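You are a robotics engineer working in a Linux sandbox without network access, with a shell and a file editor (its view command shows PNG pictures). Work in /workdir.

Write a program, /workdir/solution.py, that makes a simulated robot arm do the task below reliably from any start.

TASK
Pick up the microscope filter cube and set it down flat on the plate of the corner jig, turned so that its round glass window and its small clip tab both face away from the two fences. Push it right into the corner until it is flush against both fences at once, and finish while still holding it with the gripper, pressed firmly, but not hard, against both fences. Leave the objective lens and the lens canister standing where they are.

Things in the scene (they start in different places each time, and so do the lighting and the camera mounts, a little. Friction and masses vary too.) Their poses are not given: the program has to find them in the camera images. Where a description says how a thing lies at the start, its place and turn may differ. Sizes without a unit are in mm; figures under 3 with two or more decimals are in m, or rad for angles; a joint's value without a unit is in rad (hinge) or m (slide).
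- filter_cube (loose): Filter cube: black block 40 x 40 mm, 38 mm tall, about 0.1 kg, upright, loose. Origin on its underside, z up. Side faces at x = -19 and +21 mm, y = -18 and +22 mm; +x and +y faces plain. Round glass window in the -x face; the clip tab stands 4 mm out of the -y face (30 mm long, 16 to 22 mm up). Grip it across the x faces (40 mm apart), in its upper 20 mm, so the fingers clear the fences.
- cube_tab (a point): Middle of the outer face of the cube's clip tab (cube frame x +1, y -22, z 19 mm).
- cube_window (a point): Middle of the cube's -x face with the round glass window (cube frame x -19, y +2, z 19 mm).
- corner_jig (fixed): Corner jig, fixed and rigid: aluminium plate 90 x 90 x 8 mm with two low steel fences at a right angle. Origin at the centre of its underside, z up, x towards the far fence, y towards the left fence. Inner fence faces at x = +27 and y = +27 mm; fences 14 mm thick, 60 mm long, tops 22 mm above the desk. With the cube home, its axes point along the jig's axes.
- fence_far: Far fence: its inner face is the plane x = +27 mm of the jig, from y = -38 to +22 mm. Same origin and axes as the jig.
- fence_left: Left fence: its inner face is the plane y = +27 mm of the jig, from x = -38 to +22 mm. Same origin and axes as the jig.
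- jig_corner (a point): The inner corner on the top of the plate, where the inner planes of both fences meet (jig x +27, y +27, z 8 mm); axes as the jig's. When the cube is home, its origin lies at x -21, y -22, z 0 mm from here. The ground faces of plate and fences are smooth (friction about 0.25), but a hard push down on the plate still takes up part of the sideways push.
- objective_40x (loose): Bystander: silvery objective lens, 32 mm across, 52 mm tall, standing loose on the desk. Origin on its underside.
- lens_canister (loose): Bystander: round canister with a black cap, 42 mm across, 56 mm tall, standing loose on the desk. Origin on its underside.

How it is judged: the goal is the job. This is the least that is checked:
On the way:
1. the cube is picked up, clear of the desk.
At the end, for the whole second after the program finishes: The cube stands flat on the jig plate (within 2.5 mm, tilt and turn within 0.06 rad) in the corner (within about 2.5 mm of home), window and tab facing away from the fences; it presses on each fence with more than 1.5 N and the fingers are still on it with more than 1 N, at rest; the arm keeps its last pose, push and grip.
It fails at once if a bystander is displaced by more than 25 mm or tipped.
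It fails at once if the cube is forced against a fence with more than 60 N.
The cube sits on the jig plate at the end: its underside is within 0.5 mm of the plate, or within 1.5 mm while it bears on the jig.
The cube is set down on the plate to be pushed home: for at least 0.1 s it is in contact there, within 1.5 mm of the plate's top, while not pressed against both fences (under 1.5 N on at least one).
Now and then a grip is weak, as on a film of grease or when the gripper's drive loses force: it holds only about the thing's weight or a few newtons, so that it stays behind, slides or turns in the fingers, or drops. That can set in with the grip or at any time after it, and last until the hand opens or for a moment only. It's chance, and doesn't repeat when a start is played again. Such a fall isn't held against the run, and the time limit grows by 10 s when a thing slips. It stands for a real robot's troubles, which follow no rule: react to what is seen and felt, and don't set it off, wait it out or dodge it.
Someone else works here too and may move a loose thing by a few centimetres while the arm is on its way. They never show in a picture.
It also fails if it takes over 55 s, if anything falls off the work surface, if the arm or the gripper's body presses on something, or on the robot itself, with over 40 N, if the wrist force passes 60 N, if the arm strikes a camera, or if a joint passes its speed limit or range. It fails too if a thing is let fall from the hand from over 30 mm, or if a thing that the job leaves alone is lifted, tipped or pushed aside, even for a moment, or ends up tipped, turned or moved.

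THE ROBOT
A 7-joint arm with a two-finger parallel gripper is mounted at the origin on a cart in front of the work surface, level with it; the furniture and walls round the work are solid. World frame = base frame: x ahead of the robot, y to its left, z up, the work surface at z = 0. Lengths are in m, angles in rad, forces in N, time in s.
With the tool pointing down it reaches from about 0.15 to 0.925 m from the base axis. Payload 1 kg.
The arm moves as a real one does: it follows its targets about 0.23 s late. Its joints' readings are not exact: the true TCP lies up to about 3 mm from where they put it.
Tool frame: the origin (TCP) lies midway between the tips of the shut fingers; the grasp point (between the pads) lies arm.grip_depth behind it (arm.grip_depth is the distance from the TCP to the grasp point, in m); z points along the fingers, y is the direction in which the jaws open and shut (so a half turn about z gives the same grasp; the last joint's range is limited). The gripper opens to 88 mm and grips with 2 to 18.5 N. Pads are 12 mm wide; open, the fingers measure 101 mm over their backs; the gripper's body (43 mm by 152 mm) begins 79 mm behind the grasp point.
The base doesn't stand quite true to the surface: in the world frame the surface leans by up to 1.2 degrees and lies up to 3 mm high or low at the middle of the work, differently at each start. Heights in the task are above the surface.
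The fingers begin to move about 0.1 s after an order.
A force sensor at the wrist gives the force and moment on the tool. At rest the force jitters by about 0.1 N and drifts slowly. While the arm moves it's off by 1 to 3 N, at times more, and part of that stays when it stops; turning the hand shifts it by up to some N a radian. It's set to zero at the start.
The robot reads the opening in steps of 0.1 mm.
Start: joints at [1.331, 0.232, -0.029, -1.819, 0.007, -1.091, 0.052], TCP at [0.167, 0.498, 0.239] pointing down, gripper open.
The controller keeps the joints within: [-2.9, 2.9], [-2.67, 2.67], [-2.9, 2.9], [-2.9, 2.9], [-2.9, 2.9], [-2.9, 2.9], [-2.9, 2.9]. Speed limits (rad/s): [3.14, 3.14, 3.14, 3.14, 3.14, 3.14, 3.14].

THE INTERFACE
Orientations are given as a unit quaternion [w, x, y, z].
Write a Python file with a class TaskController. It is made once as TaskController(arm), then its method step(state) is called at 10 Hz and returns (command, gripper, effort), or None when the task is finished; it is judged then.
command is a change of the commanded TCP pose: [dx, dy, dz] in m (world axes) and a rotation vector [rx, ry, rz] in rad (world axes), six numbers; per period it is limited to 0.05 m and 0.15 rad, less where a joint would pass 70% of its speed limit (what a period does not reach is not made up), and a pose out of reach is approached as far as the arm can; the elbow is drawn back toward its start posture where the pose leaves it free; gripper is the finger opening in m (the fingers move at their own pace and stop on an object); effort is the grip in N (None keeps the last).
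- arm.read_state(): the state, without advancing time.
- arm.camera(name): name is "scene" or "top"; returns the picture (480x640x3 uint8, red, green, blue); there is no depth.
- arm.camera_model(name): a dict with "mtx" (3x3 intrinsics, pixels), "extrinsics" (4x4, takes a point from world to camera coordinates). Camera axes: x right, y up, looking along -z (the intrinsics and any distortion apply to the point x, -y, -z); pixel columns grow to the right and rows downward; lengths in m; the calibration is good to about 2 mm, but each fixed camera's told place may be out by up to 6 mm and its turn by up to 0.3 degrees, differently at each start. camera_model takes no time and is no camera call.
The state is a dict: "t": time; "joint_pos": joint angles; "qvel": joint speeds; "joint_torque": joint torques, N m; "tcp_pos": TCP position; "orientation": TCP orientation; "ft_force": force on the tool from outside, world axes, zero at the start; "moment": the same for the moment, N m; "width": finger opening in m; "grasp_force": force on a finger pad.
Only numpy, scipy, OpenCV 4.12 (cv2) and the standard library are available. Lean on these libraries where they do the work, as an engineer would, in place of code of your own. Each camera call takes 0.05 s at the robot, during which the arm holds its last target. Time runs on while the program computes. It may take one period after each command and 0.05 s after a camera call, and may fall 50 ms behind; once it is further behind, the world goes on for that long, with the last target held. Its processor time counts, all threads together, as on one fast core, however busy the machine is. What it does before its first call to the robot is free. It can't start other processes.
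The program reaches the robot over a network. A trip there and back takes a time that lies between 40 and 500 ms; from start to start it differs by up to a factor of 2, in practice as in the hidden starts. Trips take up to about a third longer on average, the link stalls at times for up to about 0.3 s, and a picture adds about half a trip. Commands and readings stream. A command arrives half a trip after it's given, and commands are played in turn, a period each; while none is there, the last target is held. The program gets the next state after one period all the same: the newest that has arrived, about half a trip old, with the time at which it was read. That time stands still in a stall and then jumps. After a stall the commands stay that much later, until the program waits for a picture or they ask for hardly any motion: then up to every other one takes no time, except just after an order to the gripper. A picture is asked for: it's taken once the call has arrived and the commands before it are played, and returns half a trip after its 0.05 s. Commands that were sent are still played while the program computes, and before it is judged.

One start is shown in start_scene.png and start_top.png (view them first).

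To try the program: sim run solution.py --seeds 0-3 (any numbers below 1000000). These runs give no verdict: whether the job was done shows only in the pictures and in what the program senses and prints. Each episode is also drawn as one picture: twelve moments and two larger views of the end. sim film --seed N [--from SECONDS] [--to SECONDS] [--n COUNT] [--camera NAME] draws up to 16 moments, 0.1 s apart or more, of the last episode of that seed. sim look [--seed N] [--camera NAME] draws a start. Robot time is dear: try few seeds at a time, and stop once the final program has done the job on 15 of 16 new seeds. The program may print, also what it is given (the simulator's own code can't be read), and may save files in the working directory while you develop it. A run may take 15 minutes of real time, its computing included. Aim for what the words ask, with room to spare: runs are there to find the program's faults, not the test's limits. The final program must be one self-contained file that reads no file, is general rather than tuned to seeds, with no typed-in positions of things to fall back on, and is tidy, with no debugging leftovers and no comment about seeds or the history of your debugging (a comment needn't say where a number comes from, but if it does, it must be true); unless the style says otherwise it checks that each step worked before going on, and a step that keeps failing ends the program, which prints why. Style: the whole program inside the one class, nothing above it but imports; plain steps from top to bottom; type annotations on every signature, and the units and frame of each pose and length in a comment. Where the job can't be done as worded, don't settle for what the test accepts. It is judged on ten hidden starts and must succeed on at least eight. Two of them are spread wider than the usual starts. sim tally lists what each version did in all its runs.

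```bash
cd /workdir; ls -la; sim --help; sim run --help; sim film --help; sim look --help; python3 --version; nproc
```

View /workdir/start_scene.png

View /workdir/start_top.png

```text
total 856
drwxr-xr-x  3 agent agent   4096 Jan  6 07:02 .
drwxr-xr-x 23 root  root    4096 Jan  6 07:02 ..
drwxr-xr-x  2 agent agent   4096 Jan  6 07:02 pics
-rw-r--r--  1 agent agent 438256 Jan  1  1970 start_scene.png
-rw-r--r--  1 agent agent 423392 Jan  1  1970 start_top.png
usage: sim [-h] {run,look,film,tally} ...

positional arguments:
  {run,look,film,tally}

options:
  -h, --help            show this help message and exit
usage: sim run [-h] [--seeds SEEDS] [--film] program

positional arguments:
  program

options:
  -h, --help     show this help message and exit
  --seeds SEEDS
  --film
usage: sim film [-h] [--seed SEED] [--from START] [--to STOP] [--n N]
                [--camera CAMERA]

options:
  -h, --help       show this help message and exit
  --seed SEED
  --from START
  --to STOP
  --n N
  --camera CAMERA
usage: sim look [-h] [--seed SEED] [--camera CAMERA]

options:
  -h, --help       show this help message and exit
  --seed SEED
  --camera CAMERA
Python 3.13.15
4
```

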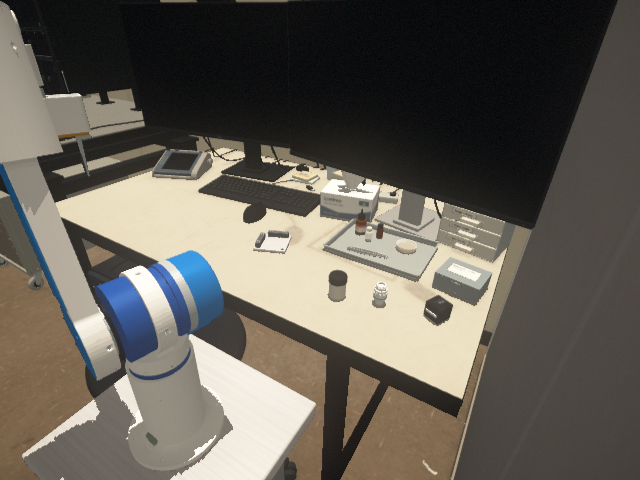

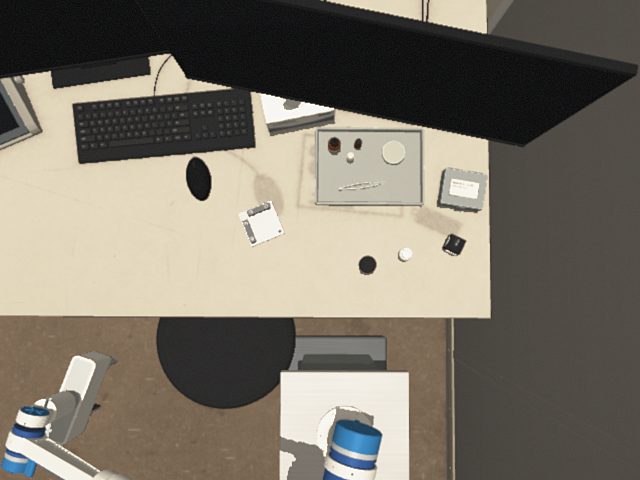

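```bash
cd /workdir; mkdir -p data; cat > probe.py <<'E'
import numpy as np, cv2, pickle, time, os
class TaskController:
    def __init__(self, arm):
        self.arm=arm
        print([a for a in dir(arm) if not a.startswith('_')], arm.grip_depth)
        s=arm.read_state(); print(s)
        d={}
        for n in ('scene','top'):
            d[n]=arm.camera(n); d[n+'_m']=arm.camera_model(n); print(d[n+'_m']); print(arm.read_state()['t'])
        d['top2']=arm.camera('top')
        k=len(os.listdir('/workdir/data'))
        pickle.dump(d,open(f'/workdir/data/s{k}.pkl','wb'))
    def step(self,s): return None
E
sim run probe.py --seeds 0; sim look --seed 1; sim look --seed 1 --camera top; ls -R . ; sim tally
```

```text
seed 0: ran (1.74 s)
  peaks (forces smoothed over 0.04 s; joint_speed as a share of its limit): {'wrist_N': 0.01, 'joint_speed': 0.0}
  printed:
    ['IKError', 'camera', 'camera_model', 'grip_depth', 'read_state'] 0.0115
    {'t': 0.0, 'joint_pos': array([ 1.33049874,  0.23217572, -0.02861947, -1.81944011,  0.00758921,
           -1.09067727,  0.05210519]), 'qvel': array([-0.00236287, -0.00073247, -0.00160743,  0.00010288,  0.00073623,
            0.00351053,  0.00055954]), 'joint_torque': array([ -0.06851821, -11.09850042,  -0.38576783,   6.5793238 ,
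            -0.22443761,   0.0139981 ,   0.05085862]), 'tcp_pos': array([0.16695232, 0.49777838, 0.23812864]), 'orientation': array([ 1.30360682e-04,  8.11830406e-01,  5.83893224e-01, -2.78349475e-04]), 'ft_force': array([0., 0., 0.]), 'moment': array([-0.00426447, -0.00275842, -0.00641444]), 'grasp_force': 0.0, 'width': 0.08806}
    {'mtx': array([[362.8768521 ,   0.        , 316.55199637],
           [  0.        , 362.8768521 , 241.69504511],
           [  0.        ,   0.        ,   1.        ]]), 'extrinsics': array([[ 0.52540704, -0.84999671, -0.03811855, -0.21441091],
           [ 0.4650753 ,  0.24938357,  0.84941909, -0.26843471],
           [-0.7124973 , -0.46401877,  0.52634036, -0.58044239],
           [ 0.        ,  0.        ,  0.        ,  1.        ]])}
    0.1167
    {'mtx': array([[550.29477414,   0.        , 325.22710958],
           [  0.        , 550.29477414, 239.80626337],
           [  0.        ,   0.        ,   1.        ]]), 'extrinsics': array([[ 0.00268521, -0.99995049, -0.0095815 ,  0.06846057],
           [ 0.99833038,  0.00212776,  0.05772285, -0.50008183],
           [-0.0576996 , -0.0097205 ,  0.99828667, -1.33419626],
           [ 0.        ,  0.        ,  0.        ,  1.        ]])}
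    0.2667
1 run
picture: /workdir/pics/look_1.png
picture: /workdir/pics/look_2.png
.:
data
pics
probe.py
start_scene.png
start_top.png

./data:
s0.pkl

./pics:
look_1.png
look_2.png
version 1, probe.py: 1 runs, on seeds 0; peak wrist force 0 N, highest fall 0 mm, largest shift of a thing to be left alone 0 mm
The program as it stands hasn't run.
```

```bash
cd /workdir; sed -i '/print/d' probe.py; cat > probe.py <<'E'
import numpy as np, pickle, os
class TaskController:
    def __init__(self, arm):
        d={}
        for n in ('scene','top'):
            d[n]=arm.camera(n); d[n+'_m']=arm.camera_model(n)
        k=len(os.listdir('/workdir/data'))
        pickle.dump(d,open(f'/workdir/data/s{k}.pkl','wb')); print(k, arm.read_state()['t'])
    def step(self,s): return None
E
for s in 1 2 3 4 5 6 7 8 9 10 11; do sim run probe.py --seeds $s | tr '\n' ' '; echo; done
cat > util.py <<'E'
import numpy as np, cv2, pickle
def load(k): return pickle.load(open(f'/workdir/data/s{k}.pkl','rb'))
def proj(m,P):
    P=np.asarray(P,float); E=m['extrinsics']; c=(P@E[:3,:3].T+E[:3,3])*[1,-1,-1]
    u=c@m['mtx'].T; return u[...,:2]/u[...,2:]
def ortho(img,m,x0,x1,y0,y1,res,z=0):
    xs=np.arange(x1,x0,-res); ys=np.arange(y1,y0,-res)
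    X,Y=np.meshgrid(xs,ys,indexing='ij'); u=proj(m,np.stack([X,Y,X*0+z],-1)).astype('f4')
    return cv2.remap(img,u[...,0],u[...,1],cv2.INTER_CUBIC)
E
python3 -c "
from util import *
ims=[ortho(load(k)['top'],load(k)['top_m'],.2,.7,-.4,.4,.0014) for k in range(12)]
cv2.imwrite('pics/a.png',np.vstack([np.hstack(ims[i:i+3]) for i in range(0,12,3)])[...,::-1])
"
```

View /workdir/pics/a.png

```text
seed 1: ran (1.57 s)   peaks (forces smoothed over 0.04 s; joint_speed as a share of its limit): {'wrist_N': 0.01, 'joint_speed': 0.0}   printed:     1 0.2417 1 run 
seed 2: ran (1.52 s)   peaks (forces smoothed over 0.04 s; joint_speed as a share of its limit): {'wrist_N': 0.01, 'joint_speed': 0.0}   printed:     2 0.2083 1 run 
seed 3: ran (1.54 s)   peaks (forces smoothed over 0.04 s; joint_speed as a share of its limit): {'wrist_N': 0.01, 'joint_speed': 0.0}   printed:     3 0.225 1 run 
seed 4: ran (1.58 s)   peaks (forces smoothed over 0.04 s; joint_speed as a share of its limit): {'wrist_N': 0.02, 'joint_speed': 0.0}   printed:     4 0.2583 1 run 
seed 5: ran (1.57 s)   peaks (forces smoothed over 0.04 s; joint_speed as a share of its limit): {'wrist_N': 0.01, 'joint_speed': 0.0}   printed:     5 0.2417 1 run 
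seed 6: ran (1.52 s)   peaks (forces smoothed over 0.04 s; joint_speed as a share of its limit): {'wrist_N': 0.01, 'joint_speed': 0.0}   printed:     6 0.2083 1 run 
seed 7: ran (1.6 s)   peaks (forces smoothed over 0.04 s; joint_speed as a share of its limit): {'wrist_N': 0.01, 'joint_speed': 0.0}   printed:     7 0.2667 1 run 
seed 8: ran (1.53 s)   peaks (forces smoothed over 0.04 s; joint_speed as a share of its limit): {'wrist_N': 0.01, 'joint_speed': 0.0}   printed:     8 0.2167 1 run 
seed 9: ran (1.59 s)   peaks (forces smoothed over 0.04 s; joint_speed as a share of its limit): {'wrist_N': 0.01, 'joint_speed': 0.0}   printed:     9 0.2583 1 run 
seed 10: ran (1.54 s)   peaks (forces smoothed over 0.04 s; joint_speed as a share of its limit): {'wrist_N': 0.01, 'joint_speed': 0.0}   printed:     10 0.2167 1 run 
seed 11: ran (1.54 s)   peaks (forces smoothed over 0.04 s; joint_speed as a share of its limit): {'wrist_N': 0.01, 'joint_speed': 0.0}   printed:     11 0.2167 1 run
```

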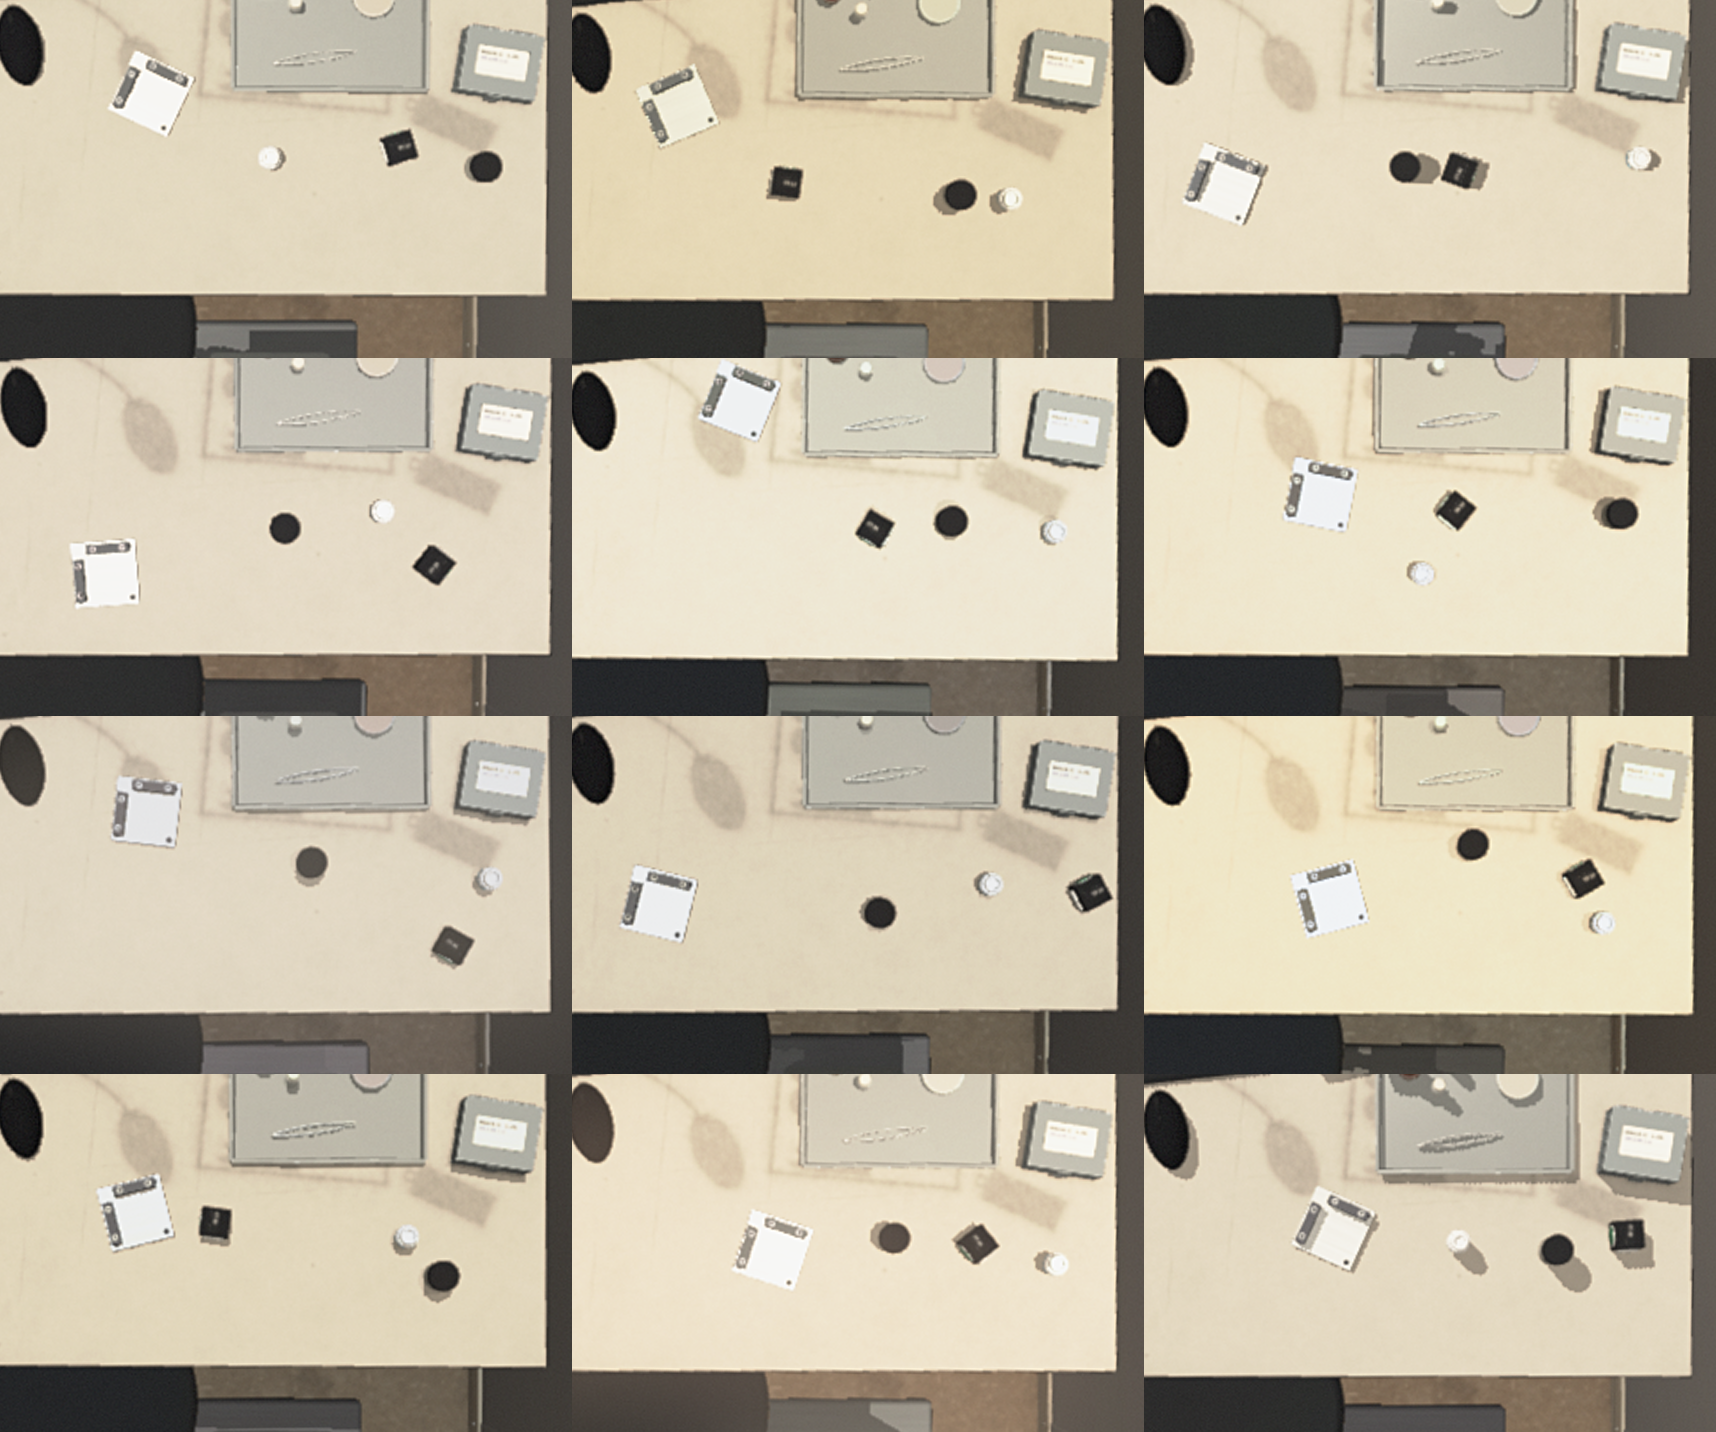

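```bash
cd /workdir; cat > z.py <<'E'
from util import *
pix=[(399,148),(786,183),(1460,171),(434,565),(875,528),(1455,510),(453,945),(1089,892),(1583,878),(216,1222),(976,1244),(1627,1235)]
rows=[]
for k,(u,v) in enumerate(pix):
    d=load(k); u%=572; v%=358
    P=np.array([.7-v*.0014,.4-u*.0014,0]); C=np.linalg.inv(d['top_m']['extrinsics'])[:3,3]
    P=P+(C-P)*.038/C[2]; P[2]=.02; print(k,P.round(3),C.round(3),np.linalg.inv(d['scene_m']['extrinsics'])[:3,3].round(3))
    t=[]
    for n in ('top','scene'):
        c=proj(d[n+'_m'],P).round().astype(int)
        im=d[n][c[1]-20:c[1]+20,c[0]-20:c[0]+20]
        im=(255*(im/255.)**.6).astype('u1')
        t.append(cv2.resize(im,None,fx=7,fy=7,interpolation=cv2.INTER_NEAREST))
    rows.append(np.hstack(t))
cv2.imwrite('pics/a.png',np.vstack([np.hstack(rows[i:i+3]) for i in range(0,12,3)])[...,::-1])
E
python3 z.py
```

View /workdir/pics/a.png

```text
0 [ 0.491 -0.153  0.02 ] [0.422 0.057 1.361] [-0.176 -0.385  0.525]
1 [0.444 0.099 0.02 ] [0.444 0.062 1.355] [-0.151 -0.36   0.541]
2 [ 0.459 -0.04   0.02 ] [0.403 0.034 1.382] [-0.183 -0.386  0.527]
3 [ 0.41  -0.201  0.02 ] [0.396 0.045 1.374] [-0.182 -0.37   0.522]
4 [ 0.461 -0.022  0.02 ] [0.439 0.064 1.354] [-0.158 -0.355  0.564]
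5 [ 0.485 -0.033  0.02 ] [0.399 0.036 1.38 ] [-0.169 -0.36   0.521]
6 [ 0.381 -0.227  0.02 ] [0.425 0.036 1.385] [-0.151 -0.353  0.563]
7 [ 0.452 -0.313  0.02 ] [0.41  0.048 1.352] [-0.195 -0.381  0.512]
8 [ 0.471 -0.207  0.02 ] [0.406 0.068 1.373] [-0.187 -0.358  0.553]
9 [0.491 0.097 0.02 ] [0.414 0.064 1.378] [-0.173 -0.343  0.539]
10 [ 0.461 -0.16   0.02 ] [0.429 0.045 1.387] [-0.182 -0.362  0.534]
11 [ 0.472 -0.267  0.02 ] [0.388 0.067 1.349] [-0.193 -0.351  0.543]
```

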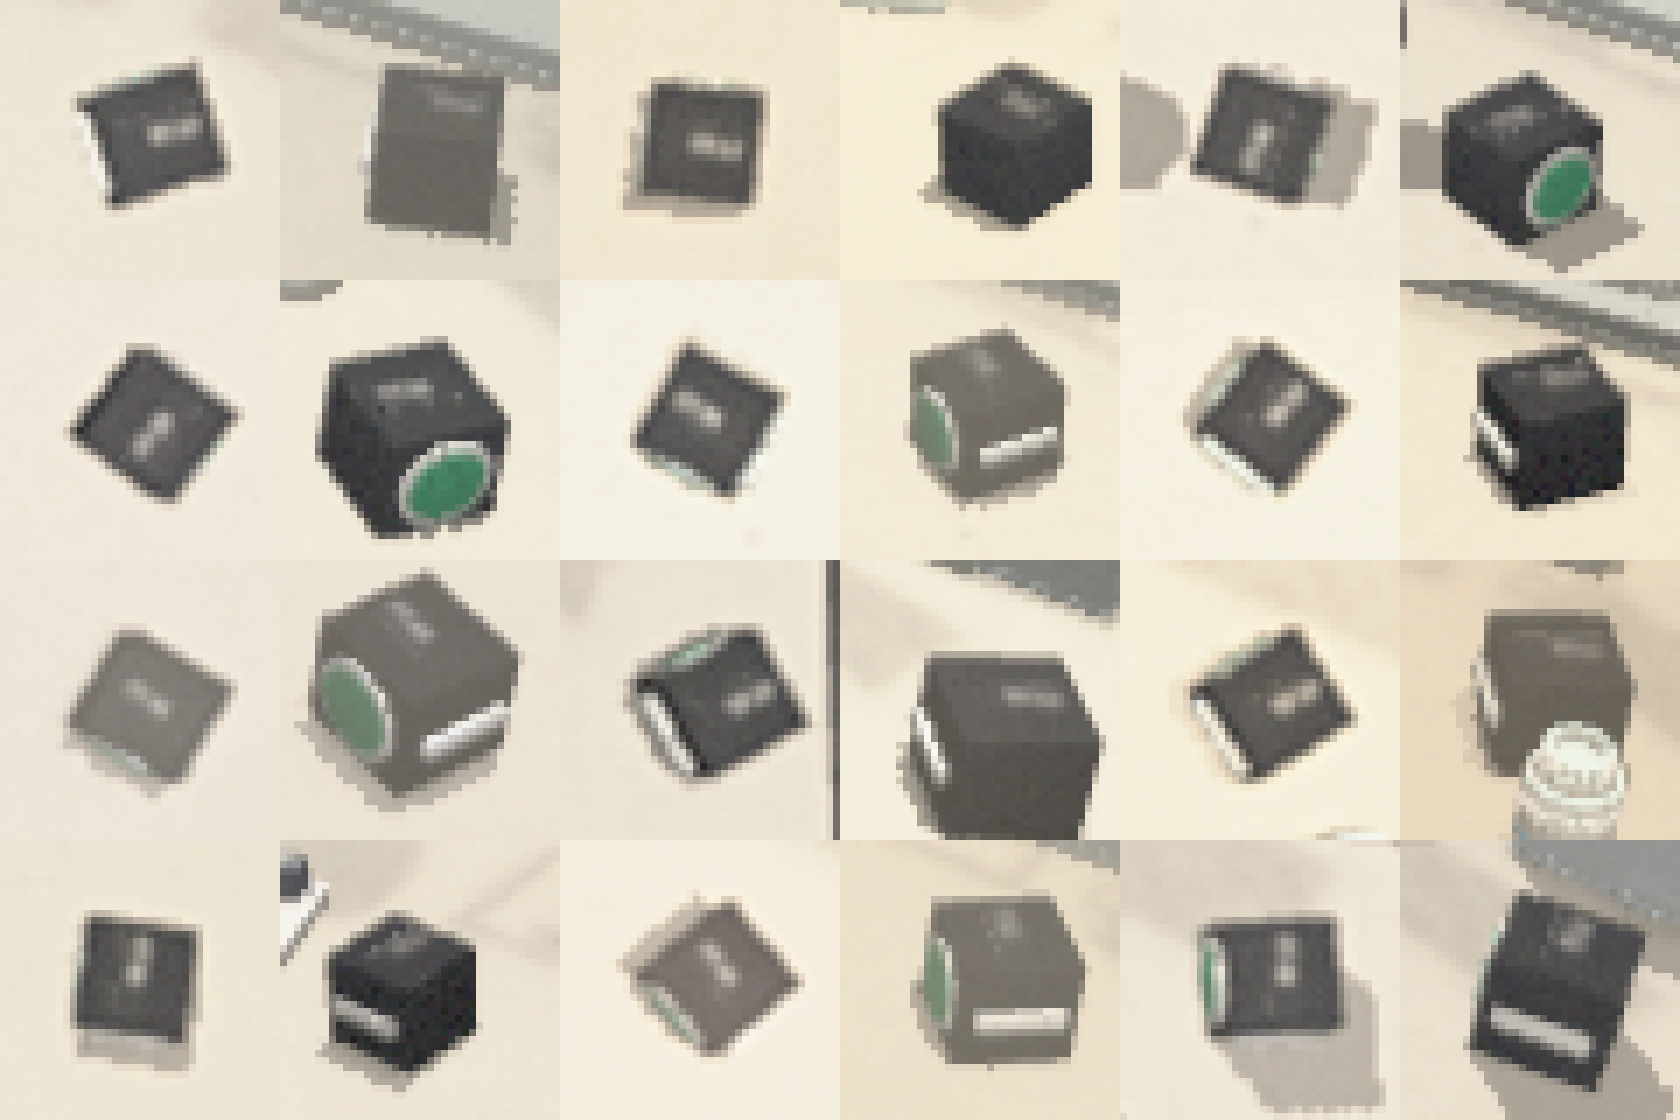

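```bash
cd /workdir; cat > z2.py <<'E'
from util import *
pix=[(152,93),(677,106),(1225,184),(105,573),(740,400),(1321,494),(147,811),(659,903),(1330,898),(135,1213),(773,1250),(1335,1229)]
rows=[]
for k,(u,v) in enumerate(pix):
    d=load(k); u%=572; v%=358
    P=np.array([.7-v*.0014,.4-u*.0014,0.008])
    t=[]
    for n in ('top','scene'):
        c=proj(d[n+'_m'],P).round().astype(int)
        im=d[n][c[1]-28:c[1]+28,c[0]-28:c[0]+28]
        t.append(cv2.resize(im,None,fx=5,fy=5,interpolation=cv2.INTER_NEAREST))
    rows.append(np.hstack(t))
cv2.imwrite('pics/a.png',np.vstack([np.hstack(rows[i:i+3]) for i in range(0,12,3)])[...,::-1])
E
python3 z2.py
```

View /workdir/pics/a.png

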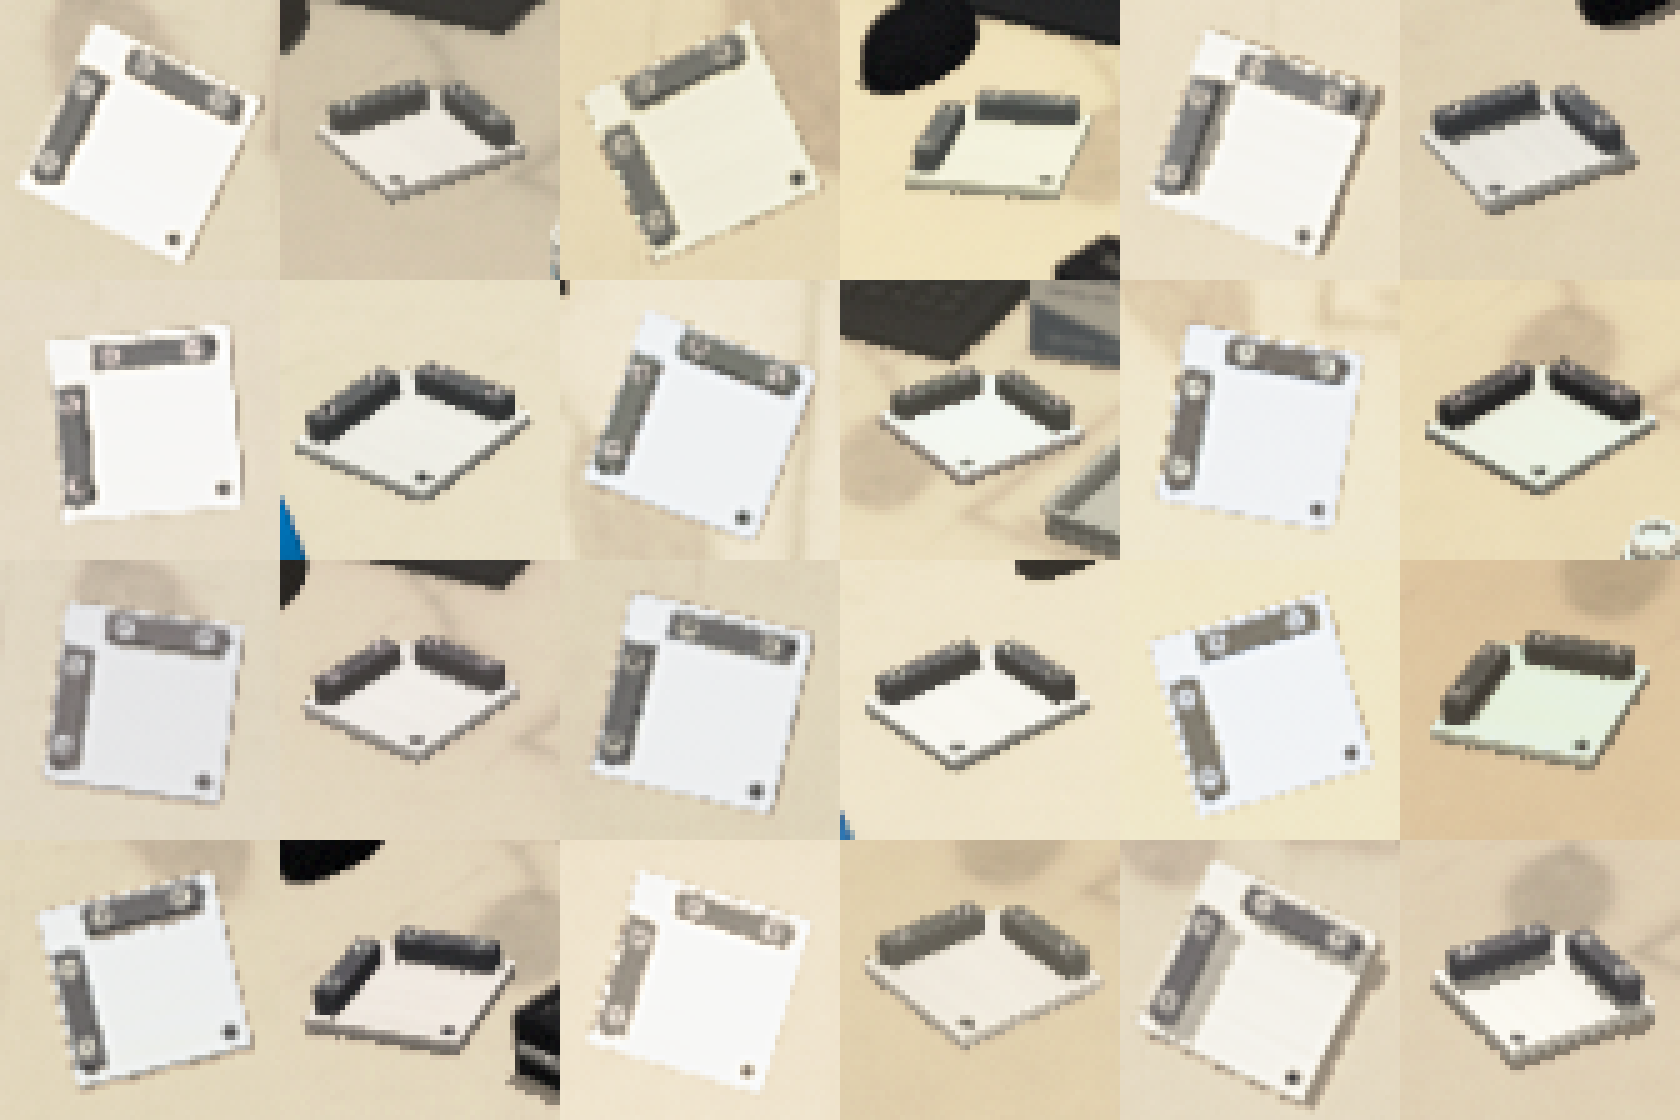

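```bash
cd /workdir; cat > vis.py <<'E'
import numpy as np, cv2
from scipy.optimize import least_squares
from scipy.spatial.transform import Rotation
class V:
    def __init__(s):
        cube=s.box('body',(-20,-20,0),(20,20,38))
        s.cube=[cube[0]]+[('tab',p) for _,p in s.box('tab',(-15,-24,16),(15,-20,22))]+cube[1:]
        a=np.linspace(0,2*np.pi,12,endpoint=False); c,n=np.cos(a),np.sin(a)
        s.cube.append(('window',np.c_[0*a-20.5,14*n,19+14*c]/1e3))
        s.cube.append(('label',s.box('',(-3,-4,38),(3,13,38))[-1][1]))
        disc=lambda x,y,z,r: np.c_[x+r*c,y+r*n,z+0*a]/1e3
        s.jig=s.box('plate',(-45,-45,0),(45,45,8))+s.box('fence',(27,-38,8),(41,22,22))+s.box('fence',(-38,27,8),(22,41,22))
        s.jig+=[('hole',disc(-36,-36,8,3.5))]+[('screw',disc(x,y,22,4.5)) for x,y in((34,-27),(34,11),(-27,34),(11,34))]
    def box(s,name,lo,hi):
        (a,b,c),(d,e,f)=np.array(lo)/1e3,np.array(hi)/1e3
        ring=[(a,b),(d,b),(d,e),(a,e)]
        F=[(f'{name}{i}',np.array([(*p,c),(*q,c),(*q,f),(*p,f)])) for i,(p,q) in enumerate(zip(ring,ring[1:]+ring[:1]))]
        return F+[(name,np.array([(*p,f) for p in ring]))]
    def proj(s,m,P):
        E=m['extrinsics']; u=((P@E[:3,:3].T+E[:3,3])*[1,-1,-1])@m['mtx'].T; return u[...,:2]/u[...,2:]
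    def place(s,pose,P):
        c,n=np.cos(pose[3]),np.sin(pose[3]); return P@np.array([[c,n,0],[-n,c,0],[0,0,1]])+pose[:3]
    def render(s,m,model,pose,pix):
        names=['desk']+sorted({n for n,_ in model}); cov=np.zeros((len(names),len(pix)),'f4'); cov[0]=1
        for n,P in model:
            u=s.proj(m,s.place(pose,P)); e=np.roll(u,-1,0)-u
            if np.sum(u[:,0]*e[:,1]-u[:,1]*e[:,0])>-1e-6: continue
            N=np.c_[e[:,1],-e[:,0]]/np.linalg.norm(e,axis=1)[:,None]
            d=N@pix.T-np.sum(N*u,1)[:,None]
            a=np.clip(.5+d/1.2,0,1)
            a=(a.min(0) if len(P)>4 else np.maximum(a[0]+a[2]-1,0)*np.maximum(a[1]+a[3]-1,0)).astype('f4')
            cov*=1-a; cov[names.index(n)]+=a
        return names,cov
    def patch(s,m,model,pose,grow):
        u=s.proj(m,s.place(pose,np.vstack([p for _,p in model])))
        mask=np.zeros((480,640),'u1'); cv2.fillConvexPoly(mask,cv2.convexHull(u.round().astype('i4')),1)
        mask=cv2.dilate(mask,cv2.getStructuringElement(cv2.MORPH_ELLIPSE,(2*grow+1,)*2))
        return cv2.findNonZero(mask)[:,0]
    def fit(s,img,m,model,pose,clip=False,grow=3):
        pix=s.patch(m,model,pose,grow); I=img[pix[:,1],pix[:,0]].astype(float)
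        if clip:
            I=I[:,:1]; lo,hi=np.percentile(I,[20,90]); I=np.minimum(I,(lo+hi)/2)
        def res(p):
            _,cov=s.render(m,model,np.array([p[0],p[1],pose[2],p[2]]),pix)
            A=cov.astype(float); col=np.linalg.solve(A@A.T+1e-3*np.eye(len(A)),A@I)
            return (A.T@col-I).ravel()
        p0=pose[[0,1,3]]; sc=np.array([.001,.001,.03])
        r=least_squares(lambda q:res(p0+(q-10)*sc),np.full(3,10.),diff_step=.005,loss='soft_l1',f_scale=12,max_nfev=12,xtol=1e-3)
        p=p0+(r.x-10)*sc
        return np.array([p[0],p[1],pose[2],p[2]]),1-np.mean(r.fun**2)/I.var(0).mean()
    def ortho(s,img,m,z):
        X,Y=np.meshgrid(np.arange(.25,.75,.002),np.arange(-.45,.5,.002),indexing='ij')
        G=np.stack([X,Y,X*0+z],-1); u=s.proj(m,G).astype('f4')
        return cv2.remap(img,u[...,0],u[...,1],cv2.INTER_LINEAR),G
    def search(s,img,m,z,draw,half,yaws):
        o,G=s.ortho(img[...,0],m,z); g=np.arange(-half,half+1)*2.; X,Y=np.meshgrid(g,g,indexing='ij'); best=None
        for a in yaws:
            c,n=np.cos(a),np.sin(a); T=cv2.GaussianBlur(draw(c*X+n*Y,c*Y-n*X).astype('f4'),(3,3),.7)
            r=cv2.matchTemplate(o.astype('f4'),T,cv2.TM_CCOEFF_NORMED); _,v,_,(j,i)=cv2.minMaxLoc(r)
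            if best is None or v>best[0]: best=(v,np.array([*G[i+half,j+half,:2],0,a]))
        return best
E
cat > t1.py <<'E'
from util import *; from vis import *; import time
cv2.setNumThreads(1)
v=V(); rows=[]
for k in range(12):
    d=load(k); t=time.process_time()
    fj=lambda x,y:1.-((abs(x-34)<7)&(abs(y+8)<30)|(abs(y-34)<7)&(abs(x+8)<30))+.15*((abs(x)<45)&(abs(y)<45))
    sj,pj=v.search(d['top'],d['top_m'],.02,fj,24,np.radians(np.arange(0,360,8)))
    sc,pc=v.search(d['top'],d['top_m'],.036,lambda x,y:1.-((abs(x)<20)&(abs(y)<20)),15,np.radians(np.arange(0,90,10)))
    t1=time.process_time()
    pj,qj=v.fit(d['top'],d['top_m'],v.jig,pj); pj2,qj2=v.fit(d['scene'],d['scene_m'],v.jig,pj,grow=6);pj2,qj2=v.fit(d['scene'],d['scene_m'],v.jig,pj2)
    t2=time.process_time()
    print(k,'jig %.2f'%sj,pj.round(4),'%.2f %.2f'%(qj,qj2),((pj2-pj)*[1e3,1e3,0,57.3]).round(1),'cube %.2f'%sc,pc.round(3),'%.2f %.2f'%(t1-t,t2-t1))
    o=[v.fit(d['top'],d['top_m'],v.cube,pc+[0,0,0,i*np.pi/2],True) for i in range(4)]
    print('   ',[round(q,3) for _,q in o]); p=max(o,key=lambda a:a[1])[0]
    p2,q=v.fit(d['scene'],d['scene_m'],v.cube,p,True,7); p2,q=v.fit(d['scene'],d['scene_m'],v.cube,p2,True)
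    print('   ',p.round(4),((p2-p)*[1e3,1e3,0,57.3]).round(1),round(q,2))
E
OMP_NUM_THREADS=1 python3 t1.py
```

```text
0 jig 0.91 [0.5684 0.1879 0.     5.8416] 0.92 0.92 [ 4.9  3.8  0.  -0. ] cube 0.97 [ 0.492 -0.154  0.     0.349] 0.17 0.20
    [np.float64(0.881), np.float64(0.882), np.float64(0.923), np.float64(0.884)]
    [ 0.4917 -0.1532  0.      3.4234] [-1.1 -4.   0.   1.4] 0.92
1 jig 0.91 [0.5512 0.2527 0.     0.4054] 0.89 0.93 [ 3.9 -8.5  0.  -0.8] cube 0.96 [0.444 0.1   0.    1.396] 0.14 0.27
    [np.float64(0.881), np.float64(0.926), np.float64(0.882), np.float64(0.889)]
    [0.4445 0.0994 0.     2.9971] [ 6.7 -7.2  0.  -5.6] 0.86
2 jig 0.81 [0.4425 0.2864 0.     5.9198] 0.76 0.89 [-5.5  5.3  0.  -0.3] cube 0.92 [ 0.46  -0.04   0.     1.222] 0.15 0.33
    [np.float64(0.96), np.float64(0.91), np.float64(0.915), np.float64(0.914)]
    [ 0.4599 -0.0395  0.      1.2169] [-12.4  -1.8   0.    4.7] 0.79
3 jig 0.86 [0.3988 0.2524 0.     0.0755] 0.91 0.94 [-5.4  1.6  0.   0.8] cube 0.95 [ 0.41  -0.2    0.     0.873] 0.14 0.25
    [np.float64(0.925), np.float64(0.9), np.float64(0.895), np.float64(0.901)]
    [ 0.4098 -0.2007  0.      0.9125] [-7.6 -0.9  0.   3.6] 0.77
4 jig 0.90 [0.6398 0.1658 0.     5.9001] 0.91 0.89 [3.4 2.4 0.  0.4] cube 0.97 [ 0.46  -0.022  0.     1.047] 0.14 0.26
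    [np.float64(0.837), np.float64(0.843), np.float64(0.845), np.float64(0.882)]
    [ 0.4612 -0.0212  0.      5.7303] [ 6.9  2.   0.  -1.6] 0.87
5 jig 0.86 [0.5082 0.1531 0.     6.0847] 0.90 0.94 [2.8 1.8 0.  0.1] cube 0.96 [ 0.486 -0.034  0.     0.873] 0.15 0.19
    [np.float64(0.829), np.float64(0.829), np.float64(0.876), np.float64(0.829)]
    [ 0.4847 -0.0348  0.      4.0484] [ 1.6 -0.7  0.  -5.7] 0.84
6 jig 0.87 [0.566  0.1951 0.     6.169 ] 0.90 0.94 [ 8.2 10.7  0.  -0.3] cube 0.91 [ 0.492 -0.034  0.     0.   ] 0.15 0.33
    [np.float64(0.803), np.float64(0.804), np.float64(0.804), np.float64(0.808)]
    [ 0.4921 -0.0335  0.      4.7333] [20.4 14.6  0.  22.8] 0.63
7 jig 0.90 [0.4377 0.2783 0.     6.0376] 0.94 0.93 [ 0.1  3.2  0.  -0.7] cube 0.93 [ 0.424 -0.028  0.     0.873] 0.15 0.22
    [np.float64(0.767), np.float64(0.768), np.float64(0.774), np.float64(0.775)]
    [ 0.4241 -0.0276  0.      5.5974] [  4.9   5.6   0.  -16.9] 0.68
8 jig 0.90 [0.4444 0.1398 0.     0.256 ] 0.94 0.95 [6.3 3.  0.  0.2] cube 0.96 [ 0.472 -0.208  0.     0.524] 0.14 0.21
    [np.float64(0.857), np.float64(0.862), np.float64(0.9), np.float64(0.863)]
    [ 0.4709 -0.2078  0.      3.66  ] [ 7.9  0.5  0.  -1.4] 0.65
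9 jig 0.87 [0.5058 0.2103 0.     0.2452] 0.89 0.94 [-8.4  2.9  0.  -0.2] cube 0.94 [0.49  0.098 0.    1.396] 0.14 0.24
    [np.float64(0.904), np.float64(0.899), np.float64(0.944), np.float64(0.908)]
    [0.4899 0.0981 0.     4.5812] [-5.1  3.1  0.   2.1] 0.89
10 jig 0.90 [0.454  0.1193 0.     5.9618] 0.92 0.94 [10.2  6.2  0.  -0.1] cube 0.92 [ 0.462 -0.162  0.     0.698] 0.15 0.26
    [np.float64(0.872), np.float64(0.875), np.float64(0.866), np.float64(0.889)]
    [ 0.4622 -0.162   0.      5.379 ] [ 5.7 -0.7  0.  -1.6] 0.89
11 jig 0.84 [0.4832 0.1348 0.     5.864 ] 0.75 0.79 [-5.1 -5.8  0.  -0. ] cube 0.89 [ 0.452 -0.172  0.     0.   ] 0.14 0.35
    [np.float64(0.805), np.float64(0.804), np.float64(0.804), np.float64(0.807)]
    [ 0.4516 -0.1709  0.      4.7194] [ 8.2  2.2  0.  15.9] 0.72
```

```bash
cd /workdir; cat > exp1.py <<'E'
import sys; sys.path.insert(0,'/workdir')
import numpy as np, pickle
from scipy.spatial.transform import Rotation as R
E
sed -n '1,$p' vis.py >> exp1.py; cat >> exp1.py <<'E'
class TaskController:
    def __init__(s,arm):
        s.arm=arm; s.log=[]; s.pics=[]; s.st=arm.read_state(); s.tag=''
        s.p=s.st['tcp_pos'].copy(); q=s.st['orientation']; s.r=R.from_quat(q,scalar_first=True)
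        s.yaw=np.arctan2(*s.r.as_matrix()[[1,0],0]); s.w=.088; s.e=18; s.g=s.run()
    def step(s,st):
        s.st=st; s.log.append((s.tag,s.p.copy(),st))
        o=next(s.g,None)
        if o is None: pickle.dump((s.log,s.pics,{n:s.arm.camera_model(n) for n in('top','scene')}),open('/workdir/exp.pkl','wb'))
        return o
    def cmd(s,p,yaw):
        r=R.from_euler('xz',[np.pi,yaw]); c=np.r_[p-s.p,(r*s.r.inv()).as_rotvec()]; s.p=np.array(p,float); s.r=r; s.yaw=yaw
        return c,s.w,s.e
    def move(s,p,yaw,T):
        p0,y0=s.p.copy(),s.yaw; n=int(T*10)
        for i in range(1,n+1):
            u=(1-np.cos(np.pi*i/n))/2; yield s.cmd(p0+(np.array(p)-p0)*u,y0+(yaw-y0)*u)
    def wait(s,n):
        for _ in range(n): yield s.cmd(s.p,s.yaw)
    def snap(s): s.pics.append((s.arm.camera('top'),s.arm.camera('scene'),s.arm.read_state()))
    def guard(s,d,f,n):
        f0=s.st['ft_force'].copy(); d=np.array(d)
        for _ in range(n):
            if -(s.st['ft_force']-f0)@d/np.linalg.norm(d)>f: break
            yield s.cmd(s.p+d,s.yaw)
    def run(s):
        c=np.array([.4917,-.1532,0]); cy=3.4234; j=np.array([.5684,.1879,0]); jy=5.8416-2*np.pi
        s.snap(); s.w=0; s.tag='go'
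        y=cy-np.pi/2-np.pi
        yield from s.move(c+[0,0,.12],y,3); yield from s.wait(6); s.snap()
        s.tag='down'; yield from s.move(c+[0,0,.055],y,1); yield from s.wait(6); s.snap()
        s.tag='touch'; yield from s.guard([0,0,-.001],2,35); yield from s.wait(8); s.snap(); z=s.st['tcp_pos'][2]-.038
        s.tag='up'; yield from s.move(c+[0,0,z+.055],y,.5); s.w=.07; yield from s.wait(15); s.snap()
        s.tag='pre'; yield from s.move(c+[0,0,z+.019],y,1); yield from s.wait(4); s.snap()
        s.tag='close'; s.w=0; yield from s.wait(15); s.snap()
        s.tag='lift'; yield from s.move(c+[0,0,.12],y,1); yield from s.wait(6); s.snap()
        ex=np.array([np.cos(jy),np.sin(jy),0]); ey=np.array([-ex[1],ex[0],0]); t=j-.008*(ex+ey); y=jy+np.pi/2
        s.tag='carry'; yield from s.move(t+[0,0,.12],y,3); yield from s.move(t+[0,0,.045],y,1); yield from s.wait(6); s.snap()
        s.tag='set'; yield from s.guard([0,0,-.001],2,35); yield from s.wait(8)
        s.tag='x'; yield from s.guard(ex*.001,5,35); yield from s.wait(8)
        s.tag='y'; yield from s.guard(ey*.001,5,35); yield from s.wait(15); s.snap()
E
sim run exp1.py --seeds 0
cat > show.py <<'E'
import pickle,numpy as np,sys
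from scipy.spatial.transform import Rotation as R
np.set_printoptions(suppress=True,linewidth=200,precision=2,floatmode='fixed')
log,pics,m=pickle.load(open('exp.pkl','rb'))
for tag,p,s in log:
    r=R.from_quat(s['orientation'],scalar_first=True).as_matrix()
    print(tag,'%.2f'%s['t'],(p*1e3).round(1),((s['tcp_pos']-p)*1e3).round(1),s['ft_force'],s['moment'],'%.1f %.1f'%(s['width']*1e3,s['grasp_force']),r[:2,2]*57.3,'%.1f'%(np.arctan2(r[1,0],r[0,0])*57.3))
E
python3 show.py | sed 's/0 / /g;s/0\]/]/g' | awk 'NR>25' | cut -c1-150 > l.txt; head -140 l.txt
```

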